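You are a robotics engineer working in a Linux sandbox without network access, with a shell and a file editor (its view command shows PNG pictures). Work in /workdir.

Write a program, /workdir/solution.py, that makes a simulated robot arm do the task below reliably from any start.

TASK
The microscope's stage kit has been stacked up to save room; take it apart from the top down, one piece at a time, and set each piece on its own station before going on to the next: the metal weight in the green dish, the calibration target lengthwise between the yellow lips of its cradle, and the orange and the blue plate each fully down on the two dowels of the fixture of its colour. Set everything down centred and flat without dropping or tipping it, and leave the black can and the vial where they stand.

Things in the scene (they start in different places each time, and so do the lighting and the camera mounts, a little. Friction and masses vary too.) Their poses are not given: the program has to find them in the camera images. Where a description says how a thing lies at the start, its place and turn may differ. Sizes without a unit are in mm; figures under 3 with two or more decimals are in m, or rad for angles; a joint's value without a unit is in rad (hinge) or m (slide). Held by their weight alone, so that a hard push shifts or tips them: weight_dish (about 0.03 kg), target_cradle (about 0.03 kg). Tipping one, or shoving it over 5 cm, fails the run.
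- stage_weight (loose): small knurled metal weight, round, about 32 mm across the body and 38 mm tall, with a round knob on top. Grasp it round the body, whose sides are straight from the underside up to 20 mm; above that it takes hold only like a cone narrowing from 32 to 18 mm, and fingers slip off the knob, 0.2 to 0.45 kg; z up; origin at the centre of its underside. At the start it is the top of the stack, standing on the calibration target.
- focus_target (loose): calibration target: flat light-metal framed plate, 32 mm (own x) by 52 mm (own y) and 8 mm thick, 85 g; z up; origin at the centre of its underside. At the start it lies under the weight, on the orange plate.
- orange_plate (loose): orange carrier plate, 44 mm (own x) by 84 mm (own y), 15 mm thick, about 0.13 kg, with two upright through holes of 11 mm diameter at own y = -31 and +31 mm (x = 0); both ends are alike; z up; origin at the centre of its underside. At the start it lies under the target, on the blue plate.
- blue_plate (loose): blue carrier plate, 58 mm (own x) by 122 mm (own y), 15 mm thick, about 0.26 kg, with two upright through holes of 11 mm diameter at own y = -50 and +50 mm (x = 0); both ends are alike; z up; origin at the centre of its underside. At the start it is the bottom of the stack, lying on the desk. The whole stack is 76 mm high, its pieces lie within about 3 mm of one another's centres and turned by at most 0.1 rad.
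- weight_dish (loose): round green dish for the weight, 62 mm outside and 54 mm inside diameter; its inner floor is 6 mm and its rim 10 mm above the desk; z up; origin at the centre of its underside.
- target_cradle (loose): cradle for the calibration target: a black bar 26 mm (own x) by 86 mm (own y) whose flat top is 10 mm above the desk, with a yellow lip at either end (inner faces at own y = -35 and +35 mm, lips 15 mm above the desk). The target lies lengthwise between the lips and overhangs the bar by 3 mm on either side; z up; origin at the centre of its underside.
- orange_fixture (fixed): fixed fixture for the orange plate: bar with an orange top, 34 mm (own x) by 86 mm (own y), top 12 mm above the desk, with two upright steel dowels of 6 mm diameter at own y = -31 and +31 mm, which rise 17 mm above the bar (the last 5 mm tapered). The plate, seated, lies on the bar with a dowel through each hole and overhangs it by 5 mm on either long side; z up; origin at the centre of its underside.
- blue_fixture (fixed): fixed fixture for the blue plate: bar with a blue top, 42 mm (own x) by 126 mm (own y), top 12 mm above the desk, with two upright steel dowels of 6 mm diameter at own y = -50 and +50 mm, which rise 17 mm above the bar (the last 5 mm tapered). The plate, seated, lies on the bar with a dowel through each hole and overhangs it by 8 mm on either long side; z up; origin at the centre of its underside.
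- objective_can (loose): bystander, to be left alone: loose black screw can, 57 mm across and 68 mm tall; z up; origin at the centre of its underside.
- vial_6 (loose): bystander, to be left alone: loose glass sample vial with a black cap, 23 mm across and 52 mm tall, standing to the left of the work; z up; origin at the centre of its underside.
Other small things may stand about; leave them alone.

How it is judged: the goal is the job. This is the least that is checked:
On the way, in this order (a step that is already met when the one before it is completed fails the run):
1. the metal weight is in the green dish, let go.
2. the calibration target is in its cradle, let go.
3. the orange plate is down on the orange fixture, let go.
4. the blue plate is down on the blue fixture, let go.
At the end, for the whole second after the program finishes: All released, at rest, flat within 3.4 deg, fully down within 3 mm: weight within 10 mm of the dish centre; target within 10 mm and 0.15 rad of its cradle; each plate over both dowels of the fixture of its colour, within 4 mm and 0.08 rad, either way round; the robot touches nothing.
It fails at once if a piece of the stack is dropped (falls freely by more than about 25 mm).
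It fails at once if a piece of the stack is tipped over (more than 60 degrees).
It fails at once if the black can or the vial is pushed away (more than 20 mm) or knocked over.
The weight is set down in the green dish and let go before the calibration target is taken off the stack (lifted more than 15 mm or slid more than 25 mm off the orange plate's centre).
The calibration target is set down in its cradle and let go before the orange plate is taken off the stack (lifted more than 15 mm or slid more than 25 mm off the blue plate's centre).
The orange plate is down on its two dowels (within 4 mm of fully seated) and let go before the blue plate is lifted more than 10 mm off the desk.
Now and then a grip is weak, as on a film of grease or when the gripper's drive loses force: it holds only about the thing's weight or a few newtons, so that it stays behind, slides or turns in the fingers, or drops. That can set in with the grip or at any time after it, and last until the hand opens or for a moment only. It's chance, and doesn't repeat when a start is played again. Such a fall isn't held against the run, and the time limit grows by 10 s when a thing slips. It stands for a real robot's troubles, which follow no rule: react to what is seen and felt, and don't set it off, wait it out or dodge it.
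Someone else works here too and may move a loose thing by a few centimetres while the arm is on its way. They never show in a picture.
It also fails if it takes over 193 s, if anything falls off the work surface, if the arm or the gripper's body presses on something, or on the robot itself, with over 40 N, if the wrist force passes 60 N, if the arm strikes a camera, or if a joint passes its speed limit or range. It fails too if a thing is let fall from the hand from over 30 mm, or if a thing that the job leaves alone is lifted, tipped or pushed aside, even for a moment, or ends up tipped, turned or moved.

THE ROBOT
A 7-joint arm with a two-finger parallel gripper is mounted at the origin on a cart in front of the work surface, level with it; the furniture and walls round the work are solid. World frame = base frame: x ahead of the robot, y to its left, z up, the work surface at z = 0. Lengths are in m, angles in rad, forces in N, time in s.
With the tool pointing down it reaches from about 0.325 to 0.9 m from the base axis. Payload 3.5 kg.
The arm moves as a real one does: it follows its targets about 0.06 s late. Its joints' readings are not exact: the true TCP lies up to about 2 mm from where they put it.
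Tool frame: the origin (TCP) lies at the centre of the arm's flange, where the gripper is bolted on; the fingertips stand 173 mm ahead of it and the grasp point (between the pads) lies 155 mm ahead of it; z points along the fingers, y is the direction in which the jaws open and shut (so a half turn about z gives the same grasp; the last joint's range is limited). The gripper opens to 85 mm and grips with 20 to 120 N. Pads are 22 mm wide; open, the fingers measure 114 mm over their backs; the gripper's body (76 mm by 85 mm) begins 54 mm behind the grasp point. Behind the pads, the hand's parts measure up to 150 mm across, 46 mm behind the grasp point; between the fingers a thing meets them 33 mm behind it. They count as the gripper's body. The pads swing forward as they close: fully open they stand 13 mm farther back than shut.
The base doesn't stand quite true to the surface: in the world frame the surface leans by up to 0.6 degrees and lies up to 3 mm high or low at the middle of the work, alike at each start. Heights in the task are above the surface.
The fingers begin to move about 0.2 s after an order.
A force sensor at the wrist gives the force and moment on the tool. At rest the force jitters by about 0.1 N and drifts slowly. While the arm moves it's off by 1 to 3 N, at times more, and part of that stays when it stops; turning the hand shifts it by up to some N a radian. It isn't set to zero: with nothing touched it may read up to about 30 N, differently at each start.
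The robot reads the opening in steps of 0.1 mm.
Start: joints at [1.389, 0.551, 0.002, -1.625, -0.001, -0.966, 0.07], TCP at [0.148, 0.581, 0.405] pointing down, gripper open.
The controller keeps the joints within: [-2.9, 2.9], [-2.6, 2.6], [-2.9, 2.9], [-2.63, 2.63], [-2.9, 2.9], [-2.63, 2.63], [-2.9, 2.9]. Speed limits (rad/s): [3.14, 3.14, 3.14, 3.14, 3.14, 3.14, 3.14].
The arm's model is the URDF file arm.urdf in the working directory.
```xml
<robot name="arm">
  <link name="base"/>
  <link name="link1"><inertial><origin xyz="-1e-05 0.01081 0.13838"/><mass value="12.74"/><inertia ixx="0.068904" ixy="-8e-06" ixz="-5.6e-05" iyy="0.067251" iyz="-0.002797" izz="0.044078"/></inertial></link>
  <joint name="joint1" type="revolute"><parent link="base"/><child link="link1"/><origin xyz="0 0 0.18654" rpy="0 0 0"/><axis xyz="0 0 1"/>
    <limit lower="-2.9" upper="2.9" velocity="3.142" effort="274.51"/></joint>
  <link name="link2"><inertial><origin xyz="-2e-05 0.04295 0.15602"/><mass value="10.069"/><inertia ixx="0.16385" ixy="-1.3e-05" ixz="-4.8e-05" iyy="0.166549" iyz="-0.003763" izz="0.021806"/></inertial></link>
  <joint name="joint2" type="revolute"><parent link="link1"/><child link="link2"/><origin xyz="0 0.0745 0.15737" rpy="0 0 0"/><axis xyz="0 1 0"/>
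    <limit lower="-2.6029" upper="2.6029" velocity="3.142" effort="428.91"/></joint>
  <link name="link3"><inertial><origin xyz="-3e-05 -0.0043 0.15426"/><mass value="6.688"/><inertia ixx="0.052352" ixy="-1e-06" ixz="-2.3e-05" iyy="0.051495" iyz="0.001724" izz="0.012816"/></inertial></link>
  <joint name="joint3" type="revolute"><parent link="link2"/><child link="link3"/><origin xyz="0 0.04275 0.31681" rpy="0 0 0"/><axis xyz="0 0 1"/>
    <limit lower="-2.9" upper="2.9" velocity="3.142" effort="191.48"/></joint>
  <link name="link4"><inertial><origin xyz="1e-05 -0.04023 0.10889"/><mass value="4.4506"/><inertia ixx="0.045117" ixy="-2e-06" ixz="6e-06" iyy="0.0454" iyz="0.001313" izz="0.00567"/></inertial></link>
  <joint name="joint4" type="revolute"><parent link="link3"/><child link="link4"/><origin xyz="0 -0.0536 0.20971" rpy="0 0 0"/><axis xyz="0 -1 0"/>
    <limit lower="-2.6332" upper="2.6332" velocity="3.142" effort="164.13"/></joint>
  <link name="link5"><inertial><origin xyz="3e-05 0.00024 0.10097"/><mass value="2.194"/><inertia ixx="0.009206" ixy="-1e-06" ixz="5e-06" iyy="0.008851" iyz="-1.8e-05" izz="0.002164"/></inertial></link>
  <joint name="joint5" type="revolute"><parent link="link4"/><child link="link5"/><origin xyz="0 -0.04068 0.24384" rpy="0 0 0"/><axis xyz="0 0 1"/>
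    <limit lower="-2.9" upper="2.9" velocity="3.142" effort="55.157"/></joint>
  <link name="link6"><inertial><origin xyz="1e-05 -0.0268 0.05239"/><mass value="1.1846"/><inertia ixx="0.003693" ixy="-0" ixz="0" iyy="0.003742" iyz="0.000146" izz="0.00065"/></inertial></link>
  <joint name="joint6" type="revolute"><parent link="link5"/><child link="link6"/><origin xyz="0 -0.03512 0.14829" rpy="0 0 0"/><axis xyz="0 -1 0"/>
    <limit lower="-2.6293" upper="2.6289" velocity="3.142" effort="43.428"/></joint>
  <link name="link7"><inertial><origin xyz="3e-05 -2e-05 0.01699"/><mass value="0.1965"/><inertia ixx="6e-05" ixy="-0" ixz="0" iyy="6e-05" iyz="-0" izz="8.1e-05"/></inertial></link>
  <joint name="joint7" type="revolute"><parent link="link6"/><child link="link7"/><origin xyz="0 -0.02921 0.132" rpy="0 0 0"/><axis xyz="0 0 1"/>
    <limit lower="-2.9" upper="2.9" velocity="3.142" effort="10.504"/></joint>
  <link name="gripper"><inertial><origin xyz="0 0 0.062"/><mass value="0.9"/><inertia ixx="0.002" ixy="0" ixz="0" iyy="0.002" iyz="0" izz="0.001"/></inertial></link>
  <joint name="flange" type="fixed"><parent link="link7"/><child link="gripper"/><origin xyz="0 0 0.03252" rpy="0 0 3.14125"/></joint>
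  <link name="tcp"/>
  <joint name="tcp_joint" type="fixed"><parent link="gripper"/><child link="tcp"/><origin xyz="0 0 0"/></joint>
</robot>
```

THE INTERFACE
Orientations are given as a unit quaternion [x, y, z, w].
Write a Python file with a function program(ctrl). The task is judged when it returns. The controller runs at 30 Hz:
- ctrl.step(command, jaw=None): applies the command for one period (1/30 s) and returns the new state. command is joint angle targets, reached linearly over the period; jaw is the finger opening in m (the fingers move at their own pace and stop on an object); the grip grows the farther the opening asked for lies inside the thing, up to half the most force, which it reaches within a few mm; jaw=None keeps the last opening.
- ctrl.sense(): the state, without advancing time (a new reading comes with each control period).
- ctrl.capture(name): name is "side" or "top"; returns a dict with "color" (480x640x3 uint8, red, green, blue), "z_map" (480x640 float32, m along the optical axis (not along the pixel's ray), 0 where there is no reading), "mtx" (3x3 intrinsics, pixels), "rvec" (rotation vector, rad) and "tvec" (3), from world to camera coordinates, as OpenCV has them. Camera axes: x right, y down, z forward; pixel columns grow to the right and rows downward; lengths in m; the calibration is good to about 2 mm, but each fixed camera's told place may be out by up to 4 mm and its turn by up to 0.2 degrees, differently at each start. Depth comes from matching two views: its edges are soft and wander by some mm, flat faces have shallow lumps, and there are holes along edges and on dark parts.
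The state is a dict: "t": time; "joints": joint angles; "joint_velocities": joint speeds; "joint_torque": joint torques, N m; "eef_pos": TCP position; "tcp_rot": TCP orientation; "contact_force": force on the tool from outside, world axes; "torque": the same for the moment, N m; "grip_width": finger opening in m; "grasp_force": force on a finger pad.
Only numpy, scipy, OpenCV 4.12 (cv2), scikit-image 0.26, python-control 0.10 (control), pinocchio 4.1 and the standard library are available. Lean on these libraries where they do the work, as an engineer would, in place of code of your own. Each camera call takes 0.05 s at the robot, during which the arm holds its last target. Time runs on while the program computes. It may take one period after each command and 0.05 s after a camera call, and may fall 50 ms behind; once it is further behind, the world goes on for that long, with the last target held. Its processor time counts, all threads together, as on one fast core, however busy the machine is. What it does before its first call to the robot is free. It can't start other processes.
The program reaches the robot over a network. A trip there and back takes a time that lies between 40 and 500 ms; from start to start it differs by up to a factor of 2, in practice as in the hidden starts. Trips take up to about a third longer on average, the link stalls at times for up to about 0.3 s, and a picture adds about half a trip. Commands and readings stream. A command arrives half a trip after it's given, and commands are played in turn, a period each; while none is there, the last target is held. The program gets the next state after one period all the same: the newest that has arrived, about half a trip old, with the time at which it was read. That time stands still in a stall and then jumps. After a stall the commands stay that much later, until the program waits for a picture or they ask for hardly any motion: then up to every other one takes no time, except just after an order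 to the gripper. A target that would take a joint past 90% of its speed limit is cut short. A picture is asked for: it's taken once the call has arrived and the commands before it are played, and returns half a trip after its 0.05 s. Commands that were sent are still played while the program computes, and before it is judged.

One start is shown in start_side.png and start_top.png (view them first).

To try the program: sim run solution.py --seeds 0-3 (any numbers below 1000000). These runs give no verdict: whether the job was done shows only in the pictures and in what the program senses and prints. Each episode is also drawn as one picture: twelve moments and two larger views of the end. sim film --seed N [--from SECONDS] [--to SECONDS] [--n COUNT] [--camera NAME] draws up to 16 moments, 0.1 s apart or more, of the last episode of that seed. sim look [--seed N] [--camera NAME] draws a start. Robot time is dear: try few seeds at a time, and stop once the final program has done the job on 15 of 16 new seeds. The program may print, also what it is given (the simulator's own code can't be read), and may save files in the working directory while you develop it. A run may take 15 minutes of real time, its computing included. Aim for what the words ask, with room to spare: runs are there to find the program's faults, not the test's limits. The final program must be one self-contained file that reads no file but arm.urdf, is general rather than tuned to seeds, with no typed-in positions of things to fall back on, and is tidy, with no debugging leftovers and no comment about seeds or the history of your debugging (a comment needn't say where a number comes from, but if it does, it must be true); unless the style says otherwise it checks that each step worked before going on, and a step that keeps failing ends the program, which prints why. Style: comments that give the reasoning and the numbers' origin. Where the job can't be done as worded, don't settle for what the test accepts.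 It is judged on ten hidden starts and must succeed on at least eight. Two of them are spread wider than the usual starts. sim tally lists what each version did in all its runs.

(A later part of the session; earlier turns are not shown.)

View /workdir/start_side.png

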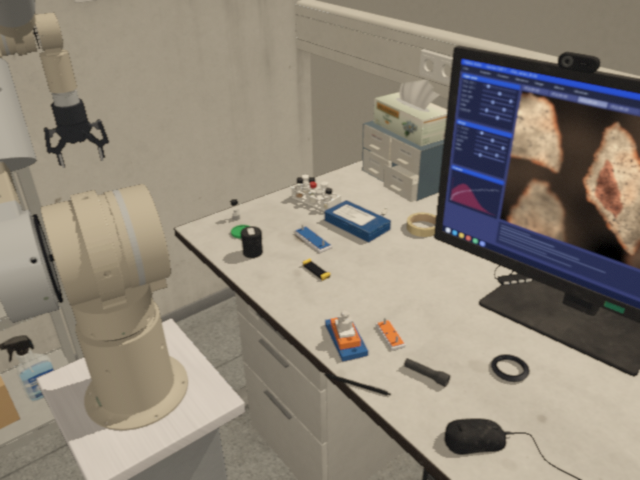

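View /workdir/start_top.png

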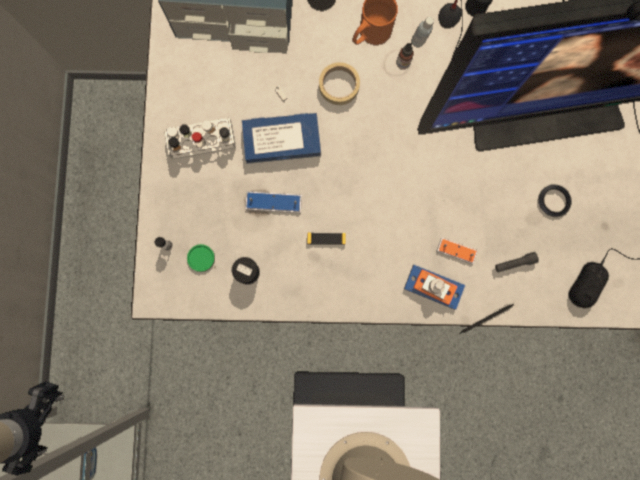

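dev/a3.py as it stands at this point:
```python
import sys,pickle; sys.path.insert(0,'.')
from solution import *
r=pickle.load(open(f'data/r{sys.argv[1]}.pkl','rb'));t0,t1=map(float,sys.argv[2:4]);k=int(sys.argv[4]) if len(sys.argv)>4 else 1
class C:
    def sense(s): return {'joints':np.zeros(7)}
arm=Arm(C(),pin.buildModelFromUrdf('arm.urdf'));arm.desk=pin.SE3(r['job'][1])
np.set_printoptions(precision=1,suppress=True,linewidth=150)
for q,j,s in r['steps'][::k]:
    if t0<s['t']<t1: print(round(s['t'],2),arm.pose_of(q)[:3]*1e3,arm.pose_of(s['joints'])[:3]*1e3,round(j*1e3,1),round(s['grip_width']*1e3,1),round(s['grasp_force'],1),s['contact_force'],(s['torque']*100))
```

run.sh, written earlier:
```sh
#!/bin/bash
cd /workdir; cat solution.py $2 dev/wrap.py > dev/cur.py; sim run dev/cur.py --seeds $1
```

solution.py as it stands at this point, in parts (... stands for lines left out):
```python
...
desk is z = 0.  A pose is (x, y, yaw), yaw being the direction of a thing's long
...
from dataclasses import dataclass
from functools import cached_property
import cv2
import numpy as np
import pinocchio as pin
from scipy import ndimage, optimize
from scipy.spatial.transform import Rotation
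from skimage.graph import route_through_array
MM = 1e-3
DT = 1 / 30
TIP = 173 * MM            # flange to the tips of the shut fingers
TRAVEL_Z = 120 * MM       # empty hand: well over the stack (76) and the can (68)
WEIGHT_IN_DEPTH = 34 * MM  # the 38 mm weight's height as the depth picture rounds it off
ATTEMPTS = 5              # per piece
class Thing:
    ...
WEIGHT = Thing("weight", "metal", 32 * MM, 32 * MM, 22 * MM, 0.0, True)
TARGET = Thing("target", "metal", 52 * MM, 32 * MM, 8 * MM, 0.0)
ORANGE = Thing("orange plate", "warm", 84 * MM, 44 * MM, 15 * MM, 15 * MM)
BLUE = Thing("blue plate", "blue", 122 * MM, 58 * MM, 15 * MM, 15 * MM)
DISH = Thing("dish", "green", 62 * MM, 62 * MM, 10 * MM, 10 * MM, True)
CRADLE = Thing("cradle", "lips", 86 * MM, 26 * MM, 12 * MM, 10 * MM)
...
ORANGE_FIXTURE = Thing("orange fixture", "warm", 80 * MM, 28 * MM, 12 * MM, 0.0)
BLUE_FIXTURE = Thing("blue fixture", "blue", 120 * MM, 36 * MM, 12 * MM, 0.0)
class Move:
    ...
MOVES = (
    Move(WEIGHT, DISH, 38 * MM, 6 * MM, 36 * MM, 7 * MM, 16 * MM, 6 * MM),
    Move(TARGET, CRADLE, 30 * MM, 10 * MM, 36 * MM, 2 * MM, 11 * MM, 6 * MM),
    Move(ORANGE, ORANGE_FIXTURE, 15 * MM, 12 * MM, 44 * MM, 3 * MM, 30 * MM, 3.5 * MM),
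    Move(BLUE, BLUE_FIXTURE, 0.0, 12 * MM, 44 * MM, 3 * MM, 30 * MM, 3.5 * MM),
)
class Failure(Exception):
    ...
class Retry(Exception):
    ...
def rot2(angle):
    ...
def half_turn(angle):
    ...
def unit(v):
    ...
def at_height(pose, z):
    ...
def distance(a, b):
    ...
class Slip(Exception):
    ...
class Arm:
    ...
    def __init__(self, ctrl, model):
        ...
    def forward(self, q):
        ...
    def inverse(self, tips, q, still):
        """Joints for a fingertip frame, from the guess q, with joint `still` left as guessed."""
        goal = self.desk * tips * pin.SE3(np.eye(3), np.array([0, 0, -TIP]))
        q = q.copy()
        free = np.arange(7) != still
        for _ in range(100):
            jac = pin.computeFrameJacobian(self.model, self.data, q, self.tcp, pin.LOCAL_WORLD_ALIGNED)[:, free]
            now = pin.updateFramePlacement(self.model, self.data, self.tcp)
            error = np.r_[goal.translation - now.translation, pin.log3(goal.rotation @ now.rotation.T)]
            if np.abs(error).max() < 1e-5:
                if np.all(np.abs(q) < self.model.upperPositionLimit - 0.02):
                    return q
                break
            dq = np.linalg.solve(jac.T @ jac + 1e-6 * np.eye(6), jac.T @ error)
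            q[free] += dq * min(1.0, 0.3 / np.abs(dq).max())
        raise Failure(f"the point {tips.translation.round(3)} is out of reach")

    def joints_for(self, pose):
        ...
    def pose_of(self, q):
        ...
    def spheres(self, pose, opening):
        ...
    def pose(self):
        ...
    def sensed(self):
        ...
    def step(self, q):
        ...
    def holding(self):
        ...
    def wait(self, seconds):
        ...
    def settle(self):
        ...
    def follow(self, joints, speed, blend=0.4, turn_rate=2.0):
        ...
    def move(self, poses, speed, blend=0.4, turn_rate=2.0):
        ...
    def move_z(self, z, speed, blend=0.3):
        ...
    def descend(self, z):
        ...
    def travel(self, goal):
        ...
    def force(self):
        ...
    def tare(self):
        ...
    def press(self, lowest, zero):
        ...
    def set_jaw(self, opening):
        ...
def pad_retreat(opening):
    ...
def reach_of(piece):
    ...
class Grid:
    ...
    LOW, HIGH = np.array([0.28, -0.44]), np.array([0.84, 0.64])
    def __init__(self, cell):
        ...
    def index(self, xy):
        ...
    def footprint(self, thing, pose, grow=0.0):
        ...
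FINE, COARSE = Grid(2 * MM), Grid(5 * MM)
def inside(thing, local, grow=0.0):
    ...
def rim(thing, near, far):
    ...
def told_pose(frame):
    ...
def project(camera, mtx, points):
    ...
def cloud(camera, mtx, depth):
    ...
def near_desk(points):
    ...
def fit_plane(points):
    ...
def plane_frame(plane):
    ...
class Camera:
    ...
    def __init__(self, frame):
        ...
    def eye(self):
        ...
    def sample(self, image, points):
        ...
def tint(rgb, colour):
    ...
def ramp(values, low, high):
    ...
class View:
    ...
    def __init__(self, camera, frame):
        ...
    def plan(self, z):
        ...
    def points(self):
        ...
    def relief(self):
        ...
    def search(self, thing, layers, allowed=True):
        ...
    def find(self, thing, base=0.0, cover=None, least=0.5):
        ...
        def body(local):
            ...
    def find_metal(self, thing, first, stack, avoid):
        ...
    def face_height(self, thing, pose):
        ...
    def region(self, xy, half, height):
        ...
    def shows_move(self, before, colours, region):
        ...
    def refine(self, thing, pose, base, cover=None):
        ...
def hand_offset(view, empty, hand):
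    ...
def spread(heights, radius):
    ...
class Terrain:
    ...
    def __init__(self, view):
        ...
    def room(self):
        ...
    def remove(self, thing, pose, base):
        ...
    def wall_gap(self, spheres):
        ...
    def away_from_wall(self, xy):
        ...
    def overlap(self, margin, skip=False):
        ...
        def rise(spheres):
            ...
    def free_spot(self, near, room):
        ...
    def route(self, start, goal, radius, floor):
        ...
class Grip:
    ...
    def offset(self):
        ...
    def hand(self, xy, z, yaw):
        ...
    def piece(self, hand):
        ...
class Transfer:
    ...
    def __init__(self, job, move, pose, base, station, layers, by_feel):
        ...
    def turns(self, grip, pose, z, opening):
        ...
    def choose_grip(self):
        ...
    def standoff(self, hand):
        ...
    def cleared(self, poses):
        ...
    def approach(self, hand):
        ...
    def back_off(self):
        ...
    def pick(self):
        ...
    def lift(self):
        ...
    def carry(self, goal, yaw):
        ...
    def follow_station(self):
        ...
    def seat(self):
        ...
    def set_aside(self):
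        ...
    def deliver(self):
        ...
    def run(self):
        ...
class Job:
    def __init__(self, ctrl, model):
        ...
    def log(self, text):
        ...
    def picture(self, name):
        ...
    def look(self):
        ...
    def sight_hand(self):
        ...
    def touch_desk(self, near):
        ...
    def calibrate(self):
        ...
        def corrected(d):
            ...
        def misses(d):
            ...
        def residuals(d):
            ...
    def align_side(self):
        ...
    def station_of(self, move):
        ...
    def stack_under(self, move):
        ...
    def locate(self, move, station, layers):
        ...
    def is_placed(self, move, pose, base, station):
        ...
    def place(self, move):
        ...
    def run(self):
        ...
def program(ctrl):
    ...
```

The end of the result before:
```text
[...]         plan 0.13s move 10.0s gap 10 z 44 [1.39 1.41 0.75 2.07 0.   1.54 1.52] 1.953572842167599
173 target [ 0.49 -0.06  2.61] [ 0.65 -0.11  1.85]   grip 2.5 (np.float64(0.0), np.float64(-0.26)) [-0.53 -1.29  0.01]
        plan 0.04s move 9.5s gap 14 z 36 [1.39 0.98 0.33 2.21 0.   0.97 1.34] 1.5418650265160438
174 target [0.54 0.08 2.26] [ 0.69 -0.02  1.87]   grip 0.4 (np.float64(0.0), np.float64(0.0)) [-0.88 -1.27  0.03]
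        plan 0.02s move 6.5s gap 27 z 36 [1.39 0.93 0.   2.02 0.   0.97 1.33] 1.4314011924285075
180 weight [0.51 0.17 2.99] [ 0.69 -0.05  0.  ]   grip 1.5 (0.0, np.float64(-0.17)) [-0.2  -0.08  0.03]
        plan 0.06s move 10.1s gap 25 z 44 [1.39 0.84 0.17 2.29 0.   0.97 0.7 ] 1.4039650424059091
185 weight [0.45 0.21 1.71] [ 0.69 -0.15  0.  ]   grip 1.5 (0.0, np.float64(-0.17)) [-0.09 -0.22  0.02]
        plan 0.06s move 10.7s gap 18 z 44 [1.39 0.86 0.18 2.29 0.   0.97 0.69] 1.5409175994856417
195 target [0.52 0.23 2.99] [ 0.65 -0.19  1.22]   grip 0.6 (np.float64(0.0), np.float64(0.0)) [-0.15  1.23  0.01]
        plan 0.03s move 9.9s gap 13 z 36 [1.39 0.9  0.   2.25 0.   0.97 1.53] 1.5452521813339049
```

```bash
cd /workdir; sed -i 's/upperPositionLimit - 0.02/upperPositionLimit - 0.04/' solution.py; time dev/run.sh 4,105,133,169 | grep -v "gain 0"
```

```text
seed 4: ran (110.32 s, 8.93 s of it while the program computed)
  peaks (forces smoothed over 0.04 s; joint_speed as a share of its limit): {'wrist_N': 20.84, 'joint_speed': 0.65}
  printed:
      18.5 s  camera fitted to the hand within 0.3 mm
       seen 35.7 base 38 score 1.12
       [ 0.6838 -0.0557  0.    ] [ 0.4717 -0.1816  0.    ]
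       grip 0.1 (0.0, np.float64(0.0)) [-0.081 -0.368  0.01 ]
      25.1 s  weight: the grip gave way
       seen 33.5 base 38 score 1.12
       [ 0.6858 -0.0558  0.    ] [ 0.4717 -0.1816  0.    ]
       grip 1.5 (0.0, np.float64(-0.17)) [-0.081 -0.368  0.029]
       contact [-2.62004226  4.20321304 19.42847947] 0.5
       seen 4.6 base 6 score 0.89
       [ 0.4714 -0.1813  0.    ] [ 0.4717 -0.1816  0.    ]
      52.0 s  the weight is in place, 0.4 mm off centre
       seen 29.6 base 30 score 0.79
       [ 0.6855 -0.0555  0.6281] [0.3856 0.2516 1.5591]
       grip 4.7 (np.float64(-0.012000000000000002), np.float64(-0.26)) [ 0.628 -1.582  0.014]
       contact [-1.23955047  1.86171738 12.25467103] 0.8
       seen 9.2 base 10 score 0.75
       [0.3852 0.2517 1.5542] [0.3856 0.2516 1.5583]
      70.8 s  the target is in place, 0.4 mm off centre
       seen 14.4 base 15 score 0.94
       [ 0.6869 -0.057   0.5688] [ 0.481  -0.0235  1.3433]
       grip 3.2 (np.float64(-0.028000000000000004), np.float64(0.0)) [0.569 1.343 0.015]
       contact [-0.81045928  2.15904834 12.82189429] 0.6
       seen 10.8 base 12 score 0.96
       [ 0.482  -0.0232  1.3276] [ 0.481  -0.0235  1.3433]
      89.0 s  the orange plate is in place, 1.1 mm off centre
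       seen -0.6 base 0 score 0.95
       [ 0.6861 -0.0575  0.5498] [0.5476 0.4127 1.2791]
       grip 3.3 (np.float64(-0.03), np.float64(0.0)) [0.55  1.279 0.018]
       contact [-0.70031994  0.08038273  8.26911516] 0.6
       seen 12.2 base 12 score 0.96
       [0.5472 0.413  1.2768] [0.5476 0.4127 1.2791]
     107.7 s  the blue plate is in place, 0.5 mm off centre
       seen 5.2 base 6 score 0.93
       [ 0.4714 -0.1813  0.    ] [ 0.4717 -0.1816  0.    ]
     107.7 s  the weight is in place, 0.4 mm off centre
       seen 9.3 base 10 score 0.72
       [0.3852 0.2518 1.5576] [0.3857 0.2516 1.5577]
     107.7 s  the target is in place, 0.6 mm off centre
       seen 10.7 base 12 score 0.96
       [ 0.482  -0.0231  1.3277] [ 0.481  -0.0235  1.3433]
     107.7 s  the orange plate is in place, 1.1 mm off centre
     107.7 s  done
    record 5415
seed 105: ran (116.06 s, 8.44 s of it while the program computed)
  peaks (forces smoothed over 0.04 s; joint_speed as a share of its limit): {'wrist_N': 15.5, 'joint_speed': 0.65}; upsets: ['weight_dish was moved 29 mm at 3.6 s']
  printed:
      22.7 s  camera fitted to the hand within 0.3 mm
       seen 34.9 base 38 score 1.13
       [ 0.6719 -0.0912  0.    ] [0.6632 0.0808 0.    ]
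       grip 1.5 (0.0, np.float64(-0.17)) [-0.135 -0.402  0.027]
       contact [-0.19220544  0.17177928  4.63907323] 0.3
       seen 3.8 base 6 score 0.90
       [0.6632 0.0811 0.    ] [0.6632 0.0808 0.    ]
      43.1 s  the weight is in place, 0.3 mm off centre
       seen 30.9 base 30 score 0.67
       [ 0.6719 -0.0903  1.3408] [0.4882 0.1538 1.7349]
       grip 7.8 (np.float64(0.012000000000000002), np.float64(0.79)) [1.341 1.735 0.013]
       contact [-0.81632136  0.59800224  4.51512906] 1.1
       seen 11.2 base 10 score 0.72
       [0.4885 0.1531 1.7582] [0.4882 0.1538 1.7366]
      62.5 s  the target is in place, 0.8 mm off centre
       seen 14.5 base 15 score 0.94
       [ 0.6714 -0.091   1.3197] [0.5092 0.4215 1.6029]
       grip 8.8 (np.float64(0.028000000000000004), np.float64(0.52)) [1.32  1.603 0.017]
       contact [-0.86961357  0.43946407  6.1865392 ] 0.4
       seen 11.1 base 12 score 0.91
       [0.5087 0.421  1.62  ] [0.5092 0.4215 1.6029]
      87.4 s  the orange plate is in place, 0.7 mm off centre
       seen 0.7 base 0 score 0.96
       [ 0.6725 -0.092   1.3184] [ 0.4593 -0.0191  1.576 ]
       grip 9.9 (np.float64(-0.03), np.float64(-0.52)) [ 1.318 -1.566  0.01 ]
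       contact [-0.02993492  0.711851    6.60401987] 1.3
       seen 11.9 base 12 score 0.94
       [ 0.4594 -0.0181  1.5748] [ 0.4593 -0.0191  1.576 ]
     113.3 s  the blue plate is in place, 1.0 mm off centre
       seen 3.9 base 6 score 0.90
       [0.6632 0.0811 0.    ] [0.6632 0.0808 0.    ]
     113.3 s  the weight is in place, 0.3 mm off centre
       seen 10.5 base 10 score 0.70
       [0.4885 0.153  1.761 ] [0.4882 0.1538 1.7355]
     113.3 s  the target is in place, 0.8 mm off centre
       seen 12.4 base 12 score 0.92
       [0.5087 0.421  1.6198] [0.5092 0.4215 1.6029]
     113.3 s  the orange plate is in place, 0.7 mm off centre
     113.3 s  done
    record 1876
seed 133: ran (92.48 s, 8.16 s of it while the program computed)
  peaks (forces smoothed over 0.04 s; joint_speed as a share of its limit): {'wrist_N': 20.93, 'joint_speed': 0.64}; upsets: ['weight_dish was moved 21 mm at 3.1 s']
  printed:
      20.2 s  camera fitted to the hand within 0.3 mm
       seen 38.5 base 38 score 1.10
       [0.4256 0.0061 0.    ] [0.64   0.0079 0.    ]
       grip 0.0 (0.0, np.float64(0.0)) [0.014 0.012 0.082]
       contact [-0.41487873  0.0790534   5.28673817] -0.3
       seen 3.6 base 6 score 0.85
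       [0.6395 0.0079 0.    ] [0.6399 0.0079 0.    ]
      36.0 s  the weight is in place, 0.4 mm off centre
       seen 27.6 base 30 score 0.79
       [0.425  0.0061 1.1117] [0.4952 0.167  1.7085]
       grip 0.4 (np.float64(0.0), np.float64(0.0)) [1.112 1.709 0.249]
       contact [-0.44458417  0.38210769  5.51187175] 0.3
       seen 12.2 base 10 score 0.75
       [0.4951 0.167  1.7096] [0.4953 0.1669 1.7066]
      50.0 s  the target is in place, 0.3 mm off centre
       seen 13.8 base 15 score 0.92
       [0.4257 0.0038 1.0948] [ 0.6903 -0.1666  1.8326]
       grip 27.6 (np.float64(0.028000000000000004), np.float64(0.96)) [1.095 1.833 0.006]
       contact [-0.72628115  0.95966661  6.28739937] -0.6
       seen 10.0 base 12 score 0.94
       [ 0.6906 -0.1665  1.8453] [ 0.6903 -0.1666  1.8326]
      72.1 s  the orange plate is in place, 0.4 mm off centre
       seen -0.2 base 0 score 0.97
       [0.4282 0.0046 1.0539] [0.5535 0.3689 1.6242]
       grip 0.4 (np.float64(0.0), np.float64(0.0)) [1.054 1.624 0.241]
       contact [-0.57439531  0.28278891  4.29195684] 0.3
       seen 13.1 base 12 score 0.86
       [0.5533 0.3692 1.6256] [0.5535 0.3689 1.6242]
      89.8 s  the blue plate is in place, 0.4 mm off centre
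       seen 5.3 base 6 score 0.87
       [0.6395 0.008  0.    ] [0.6399 0.0079 0.    ]
      89.8 s  the weight is in place, 0.4 mm off centre
       seen 12.7 base 10 score 0.76
       [0.4951 0.167  1.7118] [0.4954 0.167  1.7055]
      89.8 s  the target is in place, 0.2 mm off centre
       seen 10.0 base 12 score 0.94
       [ 0.6906 -0.1665  1.8451] [ 0.6903 -0.1666  1.8326]
      89.8 s  the orange plate is in place, 0.3 mm off centre
      89.8 s  done
    record 7858
seed 169: ran (116.82 s, 9.08 s of it while the program computed)
  peaks (forces smoothed over 0.04 s; joint_speed as a share of its limit): {'wrist_N': 22.09, 'joint_speed': 0.64}; upsets: ['weight_dish was moved 21 mm at 3.7 s']
  printed:
      22.5 s  camera fitted to the hand within 0.2 mm
       seen 33.2 base 38 score 1.09
       [0.521  0.0423 0.    ] [ 0.5246 -0.0448  0.    ]
       grip 0.1 (0.0, np.float64(0.0)) [ 0.081 -0.085  0.159]
       contact [-0.05139155  0.17754057  4.75656227] 0.6
       seen 5.2 base 6 score 0.89
       [ 0.5245 -0.0447  0.    ] [ 0.5245 -0.0448  0.    ]
      39.7 s  the weight is in place, 0.2 mm off centre
       seen 26.9 base 30 score 0.74
       [0.5198 0.0428 0.6586] [ 0.6935 -0.0995  1.4512]
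       grip 12.8 (np.float64(0.012000000000000002), np.float64(0.52)) [0.659 1.451 0.01 ]
       contact [-0.47247147  0.8293416   3.14454118] 0.4
       seen 9.6 base 10 score 0.81
       [ 0.6938 -0.0986  1.4663] [ 0.6935 -0.0995  1.4523]
      59.5 s  the target is in place, 1.0 mm off centre
       seen 14.1 base 15 score 0.91
       [0.5205 0.041  0.588 ] [0.6279 0.2527 1.7234]
       grip 0.5 (np.float64(0.0), np.float64(0.0)) [0.588 1.723 0.181]
      65.2 s  orange plate: the grip gave way
       seen 13.0 base 15 score 0.92
       [0.5207 0.0412 0.5835] [0.6279 0.2527 1.7234]
       grip 0.5 (np.float64(0.0), np.float64(0.0)) [0.583 1.723 0.179]
       contact [-1.21480899  0.59843984 10.04696467] -0.2
       seen 13.0 base 12 score 0.93
       [0.628  0.2532 1.7314] [0.6279 0.2527 1.7234]
      93.5 s  the orange plate is in place, 0.6 mm off centre
       seen -0.3 base 0 score 0.93
       [0.5192 0.0411 0.5664] [0.5507 0.2809 1.7233]
       grip 2.0 (np.float64(0.015), np.float64(0.0)) [0.566 1.723 0.17 ]
       contact [-2.84407272  0.06251913 15.58787173] -0.0
       seen 12.3 base 12 score 0.96
       [0.5509 0.2812 1.7253] [0.5507 0.2809 1.7233]
     114.1 s  the blue plate is in place, 0.3 mm off centre
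       seen 7.5 base 6 score 0.93
       [ 0.5245 -0.0447  0.    ] [ 0.5246 -0.0448  0.    ]
     114.1 s  the weight is in place, 0.2 mm off centre
       seen 10.3 base 10 score 0.78
       [ 0.6939 -0.0986  1.4655] [ 0.6935 -0.0995  1.452 ]
     114.1 s  the target is in place, 1.0 mm off centre
       seen 15.2 base 12 score 0.93
       [0.6281 0.2532 1.7301] [0.6279 0.2527 1.7234]
     114.1 s  the orange plate is in place, 0.6 mm off centre
     114.1 s  done
    record 6437
seed 4 drawn, picture: /workdir/pics/film_31_4.png
seed 105 drawn, picture: /workdir/pics/film_31_105.png
seed 133 drawn, picture: /workdir/pics/film_31_133.png
seed 169 drawn, picture: /workdir/pics/film_31_169.png
4 run

real	3m1.886s
user	0m0.024s
sys	0m0.024s
```

```bash
cd /workdir; python dev/a3.py 5415 24 27.5 2; python dev/a3.py 6437 64 68 2; sim film --seed 133 --from 55 --to 70 --n 8
```

View /workdir/pics/film_31_133.png

```text
24.08 [683.8 -55.7  44. ] [684.4 -55.9  45.2] 52.0 52.0 0.0 [-16.9   0.5  -4.8] [  5.4  48.9 -10.1]
24.15 [683.8 -55.7  44. ] [683.9 -55.9  44.2] 25.0 52.0 0.0 [-17.3   0.5  -5.6] [ 4.1 51.5 -9.3]
24.22 [683.8 -55.7  44. ] [683.9 -55.9  44.2] 25.0 52.0 0.0 [-17.5   0.4  -5.3] [  5.3  50.5 -10.4]
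24.27 [683.8 -55.7  44. ] [684.  -55.9  44.3] 25.0 52.0 0.0 [-17.4   0.3  -5.1] [  4.9  49.  -10.2]
24.34 [683.8 -55.7  44. ] [683.9 -55.9  44.2] 25.0 52.0 0.0 [-17.5   0.3  -5.4] [  4.6  49.4 -10.4]
24.42 [683.8 -55.7  44. ] [684.  -55.9  44.3] 25.0 52.0 0.0 [-17.6   0.5  -5.4] [  3.8  49.4 -11. ]
24.48 [683.8 -55.7  44. ] [684.  -55.9  44.3] 25.0 51.5 0.0 [-17.3   0.4  -5.4] [  4.4  50.  -11. ]
24.54 [683.8 -55.7  44. ] [683.9 -55.8  44.2] 25.0 42.5 0.0 [-17.7   0.6  -5.4] [  5.   49.4 -10.8]
24.61 [683.8 -55.7  44. ] [683.8 -55.8  44.2] 25.0 32.6 2.1 [-17.4   0.5  -4.7] [-49.4  53.3 -13.5]
24.68 [683.8 -55.7  44. ] [684.5 -55.9  44.8] 25.0 28.7 59.3 [-16.7   0.6  -7.1] [ -1.4  46.1 -11.6]
24.74 [683.8 -55.7  44. ] [684.4 -55.9  44.6] 25.0 28.7 60.0 [-16.6   0.9  -2.5] [ 13.7  32.6 -10.2]
24.82 [683.8 -55.7  44. ] [684.4 -55.8  44.6] 25.0 28.7 60.0 [-16.8   0.5  -1.4] [ 9.2 37.2 -9.9]
24.88 [683.8 -55.7  44.2] [684.4 -55.8  44.5] 25.0 29.7 31.0 [-16.7   0.4  -5.2] [  8.8  38.4 -10.7]
24.95 [683.8 -55.7  45.5] [684.2 -55.8  44.2] 25.0 30.1 20.2 [-17.1   0.5  -3. ] [ 10.9  42.  -10.6]
25.02 [683.8 -55.7  48. ] [684.2 -55.8  44.2] 25.0 30.1 18.9 [-17.2   0.2  -2.8] [ 9.2 43.5 -9.4]
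25.08 [683.8 -55.7  50.1] [684.2 -55.8  44.1] 25.0 30.1 18.9 [-17.2   0.6  -3.1] [ 12.2  41.4 -11. ]
25.14 [683.8 -55.7  51. ] [684.  -55.8  44.2] 25.0 30.1 18.6 [-16.2   0.5  -5.1] [ 4.1 29.7 -9.9]
25.21 [683.8 -55.7  51. ] [682.4 -55.6  45.2] 25.0 30.1 17.5 [-17.3   1.4  -7.3] [  6.7  50.1 -10.8]
25.27 [683.8 -55.7  51. ] [682.7 -55.7  48.3] 25.0 30.1 14.5 [-17.4   1.2  -6.7] [ 3.7 52.8 -9.6]
25.34 [683.8 -55.7  51. ] [683.2 -55.9  50.8] 25.0 30.1 11.6 [-17.4  -0.   -6.5] [ -2.8  54.3 -10. ]
25.42 [683.8 -55.7  51. ] [683.4 -55.9  51.3] 25.0 29.8 16.8 [-17.9   0.1  -4. ] [-0.8 56.1 -9.7]
25.48 [683.8 -55.7  50.7] [683.4 -55.9  51.3] 25.0 29.7 18.6 [-18.    0.   -4.9] [ 1.8 60.9 -9.3]
25.55 [683.8 -55.7  50. ] [683.4 -55.9  51.3] 25.0 29.7 18.6 [-18.3  -0.2  -4.5] [ -1.5  66.7 -11.6]
25.62 [683.8 -55.7  49.9] [683.4 -55.9  51.3] 25.0 29.7 18.6 [-18.5   0.2  -4.7] [ 0.9 68.8 -9.5]
25.68 [683.8 -55.7  49.9] [683.5 -55.8  51.3] 25.0 29.7 18.8 [-18.5   0.3  -3.2] [ 4.5 68.8 -9.7]
25.75 [683.8 -55.7  49.8] [683.7 -55.9  50.9] 25.0 29.7 19.4 [-18.3   0.2  -2.9] [  3.2  59.3 -10.6]
25.81 [683.8 -55.7  49.3] [683.9 -55.9  50.3] 25.0 29.7 20.6 [-17.6   0.3  -2.7] [ 4.1 50.1 -9.5]
25.88 [683.8 -55.7  48.8] [683.9 -55.9  50.2] 25.0 29.7 20.8 [-17.4   0.1  -3.1] [ 1.5 52.7 -9.8]
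25.95 [683.8 -55.7  48.8] [683.9 -55.9  50.2] 25.0 29.7 20.9 [-17.8   0.3  -2.2] [ 6.  58.8 -9.4]
26.02 [683.8 -55.7  48.7] [684.  -55.9  49.8] 25.0 29.7 21.4 [-17.9   0.3  -2. ] [  3.1  59.3 -10.4]
26.07 [683.8 -55.7  48.2] [684.2 -55.9  49.2] 25.0 29.7 22.5 [-17.5   0.6  -2.5] [ 6.9 49.8 -8.8]
26.14 [683.8 -55.7  47.5] [684.1 -55.9  48.8] 25.0 29.7 23.2 [-17.1   0.7  -2.2] [ 4.1 46.5 -8. ]
26.21 [683.8 -55.7  47.4] [684.1 -55.9  48.8] 25.0 29.8 19.7 [-17.4   0.4  -2.7] [ 4.5 49.8 -9.9]
26.27 [683.8 -55.7  47.3] [684.2 -55.9  48.6] 25.0 29.9 18.9 [-17.6   0.5  -2.9] [ 6.4 55.4 -9.6]
26.35 [683.8 -55.7  46.9] [684.3 -55.9  47.9] 25.0 29.9 18.9 [-17.6   0.7  -3.2] [  3.2  50.9 -10.3]
26.42 [683.8 -55.7  46.3] [684.2 -55.9  47.3] 25.0 29.9 18.9 [-17.2   0.3  -3.1] [  3.9  41.  -10.4]
26.48 [683.8 -55.7  45.9] [684.2 -55.9  47.3] 25.0 29.9 18.8 [-17.    0.4  -3.8] [ 2.4 37.7 -9.9]
26.55 [683.8 -55.7  45.9] [684.2 -55.9  47.2] 25.0 29.9 18.9 [-17.4   0.5  -2.8] [ 8.7 44.8 -9.4]
26.61 [683.8 -55.7  45.6] [684.1 -55.8  46.7] 25.0 29.9 18.9 [-17.1   0.5  -2.7] [  5.9  46.  -11. ]
26.67 [683.8 -55.7  45. ] [683.9 -55.8  46. ] 25.0 30.1 18.9 [-16.9   0.8  -3.4] [ 9.7 43.  -9.9]
26.74 [683.8 -55.7  44.3] [683.8 -55.8  45.7] 25.0 30.1 18.8 [-17.    0.5  -3.9] [  6.4  40.7 -11. ]
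26.81 [683.8 -55.7  44.3] [683.8 -55.8  45.6] 25.0 30.1 18.9 [-17.5   0.7  -2.8] [ 9.7 47.5 -9.8]
26.88 [683.8 -55.7  44.1] [683.8 -55.8  45.3] 25.0 30.1 18.9 [-17.9   1.1  -2.5] [ 11.4  51.3 -10.8]
26.94 [683.8 -55.7  43.6] [683.8 -55.8  44.6] 25.0 30.1 18.9 [-17.5   0.9  -3. ] [ 12.7  47.4 -10.8]
27.02 [683.8 -55.7  42.9] [683.6 -55.8  43.9] 25.0 30.1 18.9 [-17.2   0.7  -3.2] [ 12.7  42.3 -10.1]
27.07 [683.8 -55.7  42.5] [683.6 -55.8  43.9] 25.0 30.1 18.8 [-17.6   0.9  -3.7] [ 12.2  45.8 -10.1]
27.14 [683.8 -55.7  42.5] [683.7 -55.8  43.8] 25.0 30.1 19.0 [-18.2   1.3  -2.8] [ 15.6  54.  -11.3]
27.22 [683.8 -55.7  42.1] [683.8 -55.8  43.1] 25.0 30.2 18.9 [-17.2   1.2  -2.6] [ 15.4  49.9 -10.9]
27.28 [683.8 -55.7  42. ] [683.7 -55.7  42.4] 25.0 30.2 18.9 [-17.4   1.   -2.9] [14.5 44.6 -9.8]
27.34 [683.8 -55.7  42. ] [683.7 -55.7  42.2] 44.0 30.2 18.8 [-17.1   0.7  -3.4] [ 14.8  46.1 -10.2]
27.41 [683.8 -55.7  42. ] [683.7 -55.7  42.2] 44.0 30.2 18.9 [-17.6   1.   -2.6] [ 17.1  55.2 -10. ]
27.48 [683.8 -55.7  42. ] [683.7 -55.7  42. ] 44.0 30.2 18.9 [-17.4   0.8  -2.8] [ 16.3  49.  -10.2]
64.01 [520.5  41.   15.6] [521.1  41.3  18.4] 64.0 64.0 0.0 [ -5.7   3.7 -21.7] [-37.   13.   11.9]
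64.08 [520.5  41.   15.6] [521.   41.3  16.9] 64.0 64.0 0.0 [ -5.5   3.4 -21.8] [-36.9  11.7  12. ]
64.14 [520.5  41.   15.6] [520.4  41.2  15.7] 37.0 64.0 0.0 [ -6.2   3.5 -21.9] [-36.7  14.7  13.6]
64.21 [520.5  41.   15.6] [520.5  41.1  15.6] 37.0 64.0 0.0 [ -6.    3.6 -21.9] [-35.9  12.7  13.2]
64.28 [520.5  41.   15.6] [520.6  41.1  15.7] 37.0 64.0 0.0 [ -6.1   3.4 -21.9] [-36.9  13.3  11.1]
64.34 [520.5  41.   15.6] [520.5  41.   15.6] 37.0 64.0 0.0 [ -6.1   3.4 -21.9] [-35.7  12.6  12.2]
64.42 [520.5  41.   15.6] [520.6  41.   15.6] 37.0 64.0 0.0 [ -5.9   3.4 -21.9] [-37.7  12.   12.6]
64.47 [520.5  41.   15.6] [520.5  41.   15.6] 37.0 64.0 0.0 [ -6.1   3.5 -22. ] [-36.7  12.9  12.5]
64.54 [520.5  41.   15.6] [520.5  41.   15.6] 37.0 64.0 0.0 [ -6.    3.5 -21.9] [-37.7  12.5  12.4]
64.61 [520.5  41.   15.6] [520.5  41.   15.6] 37.0 57.0 0.0 [ -6.    3.5 -22.1] [-37.5  13.2  13.5]
64.67 [520.5  41.   15.6] [520.5  41.   15.6] 37.0 47.2 0.0 [ -6.1   3.4 -22. ] [-36.3  11.7  12.1]
64.72 [520.5  41.   15.6] [521.4  41.   16.3] 37.0 42.4 62.5 [ -3.    3.8 -22.4] [-33.8  -4.6  11.1]
64.81 [520.5  41.   15.6] [521.6  41.2  16. ] 37.0 42.4 63.6 [ -4.1   4.5 -15. ] [-12.3 -13.9  12.1]
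64.88 [520.5  41.   15.6] [521.3  41.   16. ] 37.0 42.4 63.6 [ -5.9   4.2 -13.8] [-13.3  15.2  11.8]
64.94 [520.5  41.   15.6] [521.3  41.   15.9] 37.0 42.4 63.6 [ -5.3   3.8 -16.5] [-31.4  -0.4  14.1]
65.01 [520.5  41.   16.2] [520.6  41.   15.5] 37.0 43.9 6.9 [ -6.1   3.5 -21.6] [-39.4  16.8  12.6]
65.07 [520.5  41.   17.6] [520.8  41.   15.6] 37.0 43.9 3.5 [ -5.9   3.8 -22. ] [-35.1  16.1  12.1]
65.14 [520.5  41.   18.7] [520.8  41.   15.6] 37.0 43.9 3.2 [ -5.9   3.4 -21.7] [-38.3  11.5  11.3]
65.22 [520.5  41.   19. ] [520.8  41.   15.6] 37.0 43.9 3.1 [ -6.    3.2 -22.5] [-41.7  10.1  12.8]
65.28 [520.5  41.   19. ] [520.8  41.   15.6] 37.0 43.9 3.2 [ -6.    3.5 -22. ] [-38.   12.8  12.2]
65.34 [520.5  41.   19. ] [520.4  40.9  15.9] 37.0 43.9 3.1 [ -5.9   3.5 -22.7] [-38.8   9.3  11.3]
65.41 [520.5  41.   19. ] [520.1  40.9  17.5] 37.0 43.9 2.9 [ -6.6   3.8 -22.2] [-34.3  18.2  12.3]
65.47 [520.5  41.   19. ] [520.6  41.   18.9] 37.0 43.9 2.7 [ -5.9   3.5 -21.9] [-32.9  17.8  13. ]
65.54 [520.5  41.   19. ] [520.7  41.   19.3] 37.0 43.9 2.7 [ -6.    4.1 -21.6] [-30.   15.8  11.3]
65.61 [520.5  41.   18.7] [520.7  40.9  19.1] 37.0 43.9 2.7 [ -5.9   3.7 -21.9] [-35.7  10.   12.2]
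65.68 [520.5  41.   18. ] [520.6  40.9  19.2] 37.0 43.9 3.2 [ -6.    3.4 -22.3] [-39.7  12.   11.5]
65.74 [520.5  41.   17.8] [520.6  40.9  19.2] 37.0 43.9 3.3 [ -5.9   3.6 -21.6] [-35.   10.3  12.7]
65.81 [520.5  41.   17.8] [520.6  40.9  19.2] 37.0 43.9 3.3 [ -5.8   3.6 -22.1] [-39.5  10.3  11.3]
65.88 [520.5  41.   17.8] [520.6  40.9  19.2] 37.0 43.9 3.3 [ -5.9   3.7 -21.8] [-36.    9.8  11.9]
65.94 [520.5  41.   17.8] [520.5  40.9  18.9] 37.0 43.9 3.3 [ -5.7   3.4 -21.3] [-42.3   5.7  10.7]
66.01 [520.5  41.   17.2] [520.2  40.8  18.1] 37.0 43.9 3.5 [ -5.7   3.6 -22. ] [-42.6   7.4  13.4]
66.08 [520.5  41.   16.5] [520.1  40.8  17.7] 37.0 43.9 3.5 [ -6.    3.3 -21.8] [-43.4   9.8  11.5]
66.14 [520.5  41.   16.3] [520.1  40.8  17.7] 37.0 43.9 3.5 [ -6.2   3.4 -21.8] [-42.2  15.5  11.4]
66.2 [520.5  41.   16.3] [520.1  40.8  17.7] 37.0 43.9 3.5 [ -6.3   3.6 -21.8] [-37.4  17.3  12.4]
66.28 [520.5  41.   16.3] [520.2  40.9  17.6] 37.0 43.9 3.5 [ -6.6   3.9 -22. ] [-35.8  19.9  12.7]
66.33 [520.5  41.   16.1] [520.5  41.   17.3] 37.0 43.9 3.6 [ -6.    4.3 -22.1] [-31.6  16.8  10.7]
66.41 [520.5  41.   15.6] [520.4  40.9  16.3] 37.0 43.9 3.8 [ -6.4   3.3 -21.9] [-35.3  11.7  11.4]
66.47 [520.5  41.   14.9] [520.3  40.9  16. ] 37.0 43.9 3.8 [ -5.9   3.1 -21.9] [-40.5  10.2  12.9]
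66.54 [520.5  41.   14.6] [520.3  40.9  16.1] 37.0 43.9 3.7 [ -6.1   3.2 -22.1] [-42.   12.2  10.9]
66.61 [520.5  41.   14.6] [520.3  40.9  16.1] 37.0 43.9 3.3 [ -6.2   3.4 -21.5] [-34.6  17.4  12.4]
66.68 [520.5  41.   14.6] [520.4  40.9  16. ] 37.0 43.9 3.3 [ -6.4   3.5 -21.5] [-34.   19.7  12.5]
66.74 [520.5  41.   14.4] [520.6  41.   15.5] 37.0 43.9 3.3 [ -6.4   3.9 -21.2] [-30.5  16.   12.2]
66.81 [520.5  41.   13.8] [520.6  41.   14.7] 37.0 43.9 3.3 [ -6.3   3.8 -21.6] [-35.8  12.7  12.2]
66.88 [520.5  41.   13.6] [520.5  40.9  14.4] 37.0 43.9 3.3 [ -6.2   3.6 -21.8] [-35.1  10.1  12.7]
66.94 [520.5  41.   13.6] [520.5  40.9  14.5] 37.0 43.9 3.2 [ -6.1   3.3 -22. ] [-41.4  12.6  11. ]
67.01 [520.5  41.   13.6] [520.5  40.9  14.5] 37.0 43.9 3.3 [ -6.3   3.5 -21.6] [-35.7  15.9  13.1]
67.08 [520.5  41.   13.6] [520.6  41.   14.3] 37.0 43.9 3.3 [ -6.3   4.  -21.4] [-33.4  19.   12.9]
67.14 [520.5  41.   13.6] [520.7  41.   13.7] 37.0 43.9 3.4 [ -6.2   4.1 -21.6] [-34.4  13.6  11.4]
67.22 [520.5  41.   13.6] [520.5  40.9  13.4] 56.0 43.9 3.2 [ -6.    3.5 -22.1] [-34.9  14.2  11.9]
67.28 [520.5  41.   13.6] [520.6  40.9  13.5] 56.0 43.9 3.2 [ -6.3   3.4 -22.2] [-40.4  13.   12.9]
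67.34 [520.5  41.   13.6] [520.5  40.9  13.5] 56.0 43.9 3.3 [ -6.2   3.7 -21.7] [-35.   15.1  11.9]
67.41 [520.5  41.   13.6] [520.5  40.9  13.5] 56.0 43.9 3.3 [ -6.2   3.7 -21.6] [-36.7  14.7  11.7]
67.47 [520.5  41.   13.6] [520.5  40.9  13.5] 56.0 43.9 3.3 [ -6.2   3.5 -21.8] [-37.6  15.2  11. ]
67.53 [520.5  41.   13.6] [520.5  40.9  13.5] 56.0 43.9 3.3 [ -6.5   3.5 -21.6] [-36.   14.   12.9]
67.61 [520.5  41.   13.6] [520.6  40.9  13.5] 56.0 45.1 0.0 [ -6.1   3.5 -21.9] [-36.7  11.6  11.3]
67.67 [520.5  41.   13.6] [520.6  40.9  13.5] 56.0 54.5 0.0 [ -6.2   3.6 -21.7] [-36.6  13.9  12. ]
67.74 [520.5  41.   13.8] [520.6  40.9  13.5] 56.0 56.0 0.0 [ -6.2   3.4 -22. ] [-37.   13.8  11.4]
67.81 [520.6  41.   17.1] [520.5  40.9  13.5] 56.0 56.0 0.0 [ -6.3   3.5 -21.9] [-38.2  13.4  12.6]
67.88 [520.7  41.   27.3] [520.6  40.9  13.5] 56.0 56.0 0.0 [ -6.3   3.6 -21.8] [-37.2  11.6  12. ]
67.94 [520.8  41.   42.7] [520.6  40.9  13.5] 56.0 56.0 0.0 [ -6.2   3.5 -21.9] [-36.7  13.1  11.9]
picture: /workdir/pics/part_1_133.png
```

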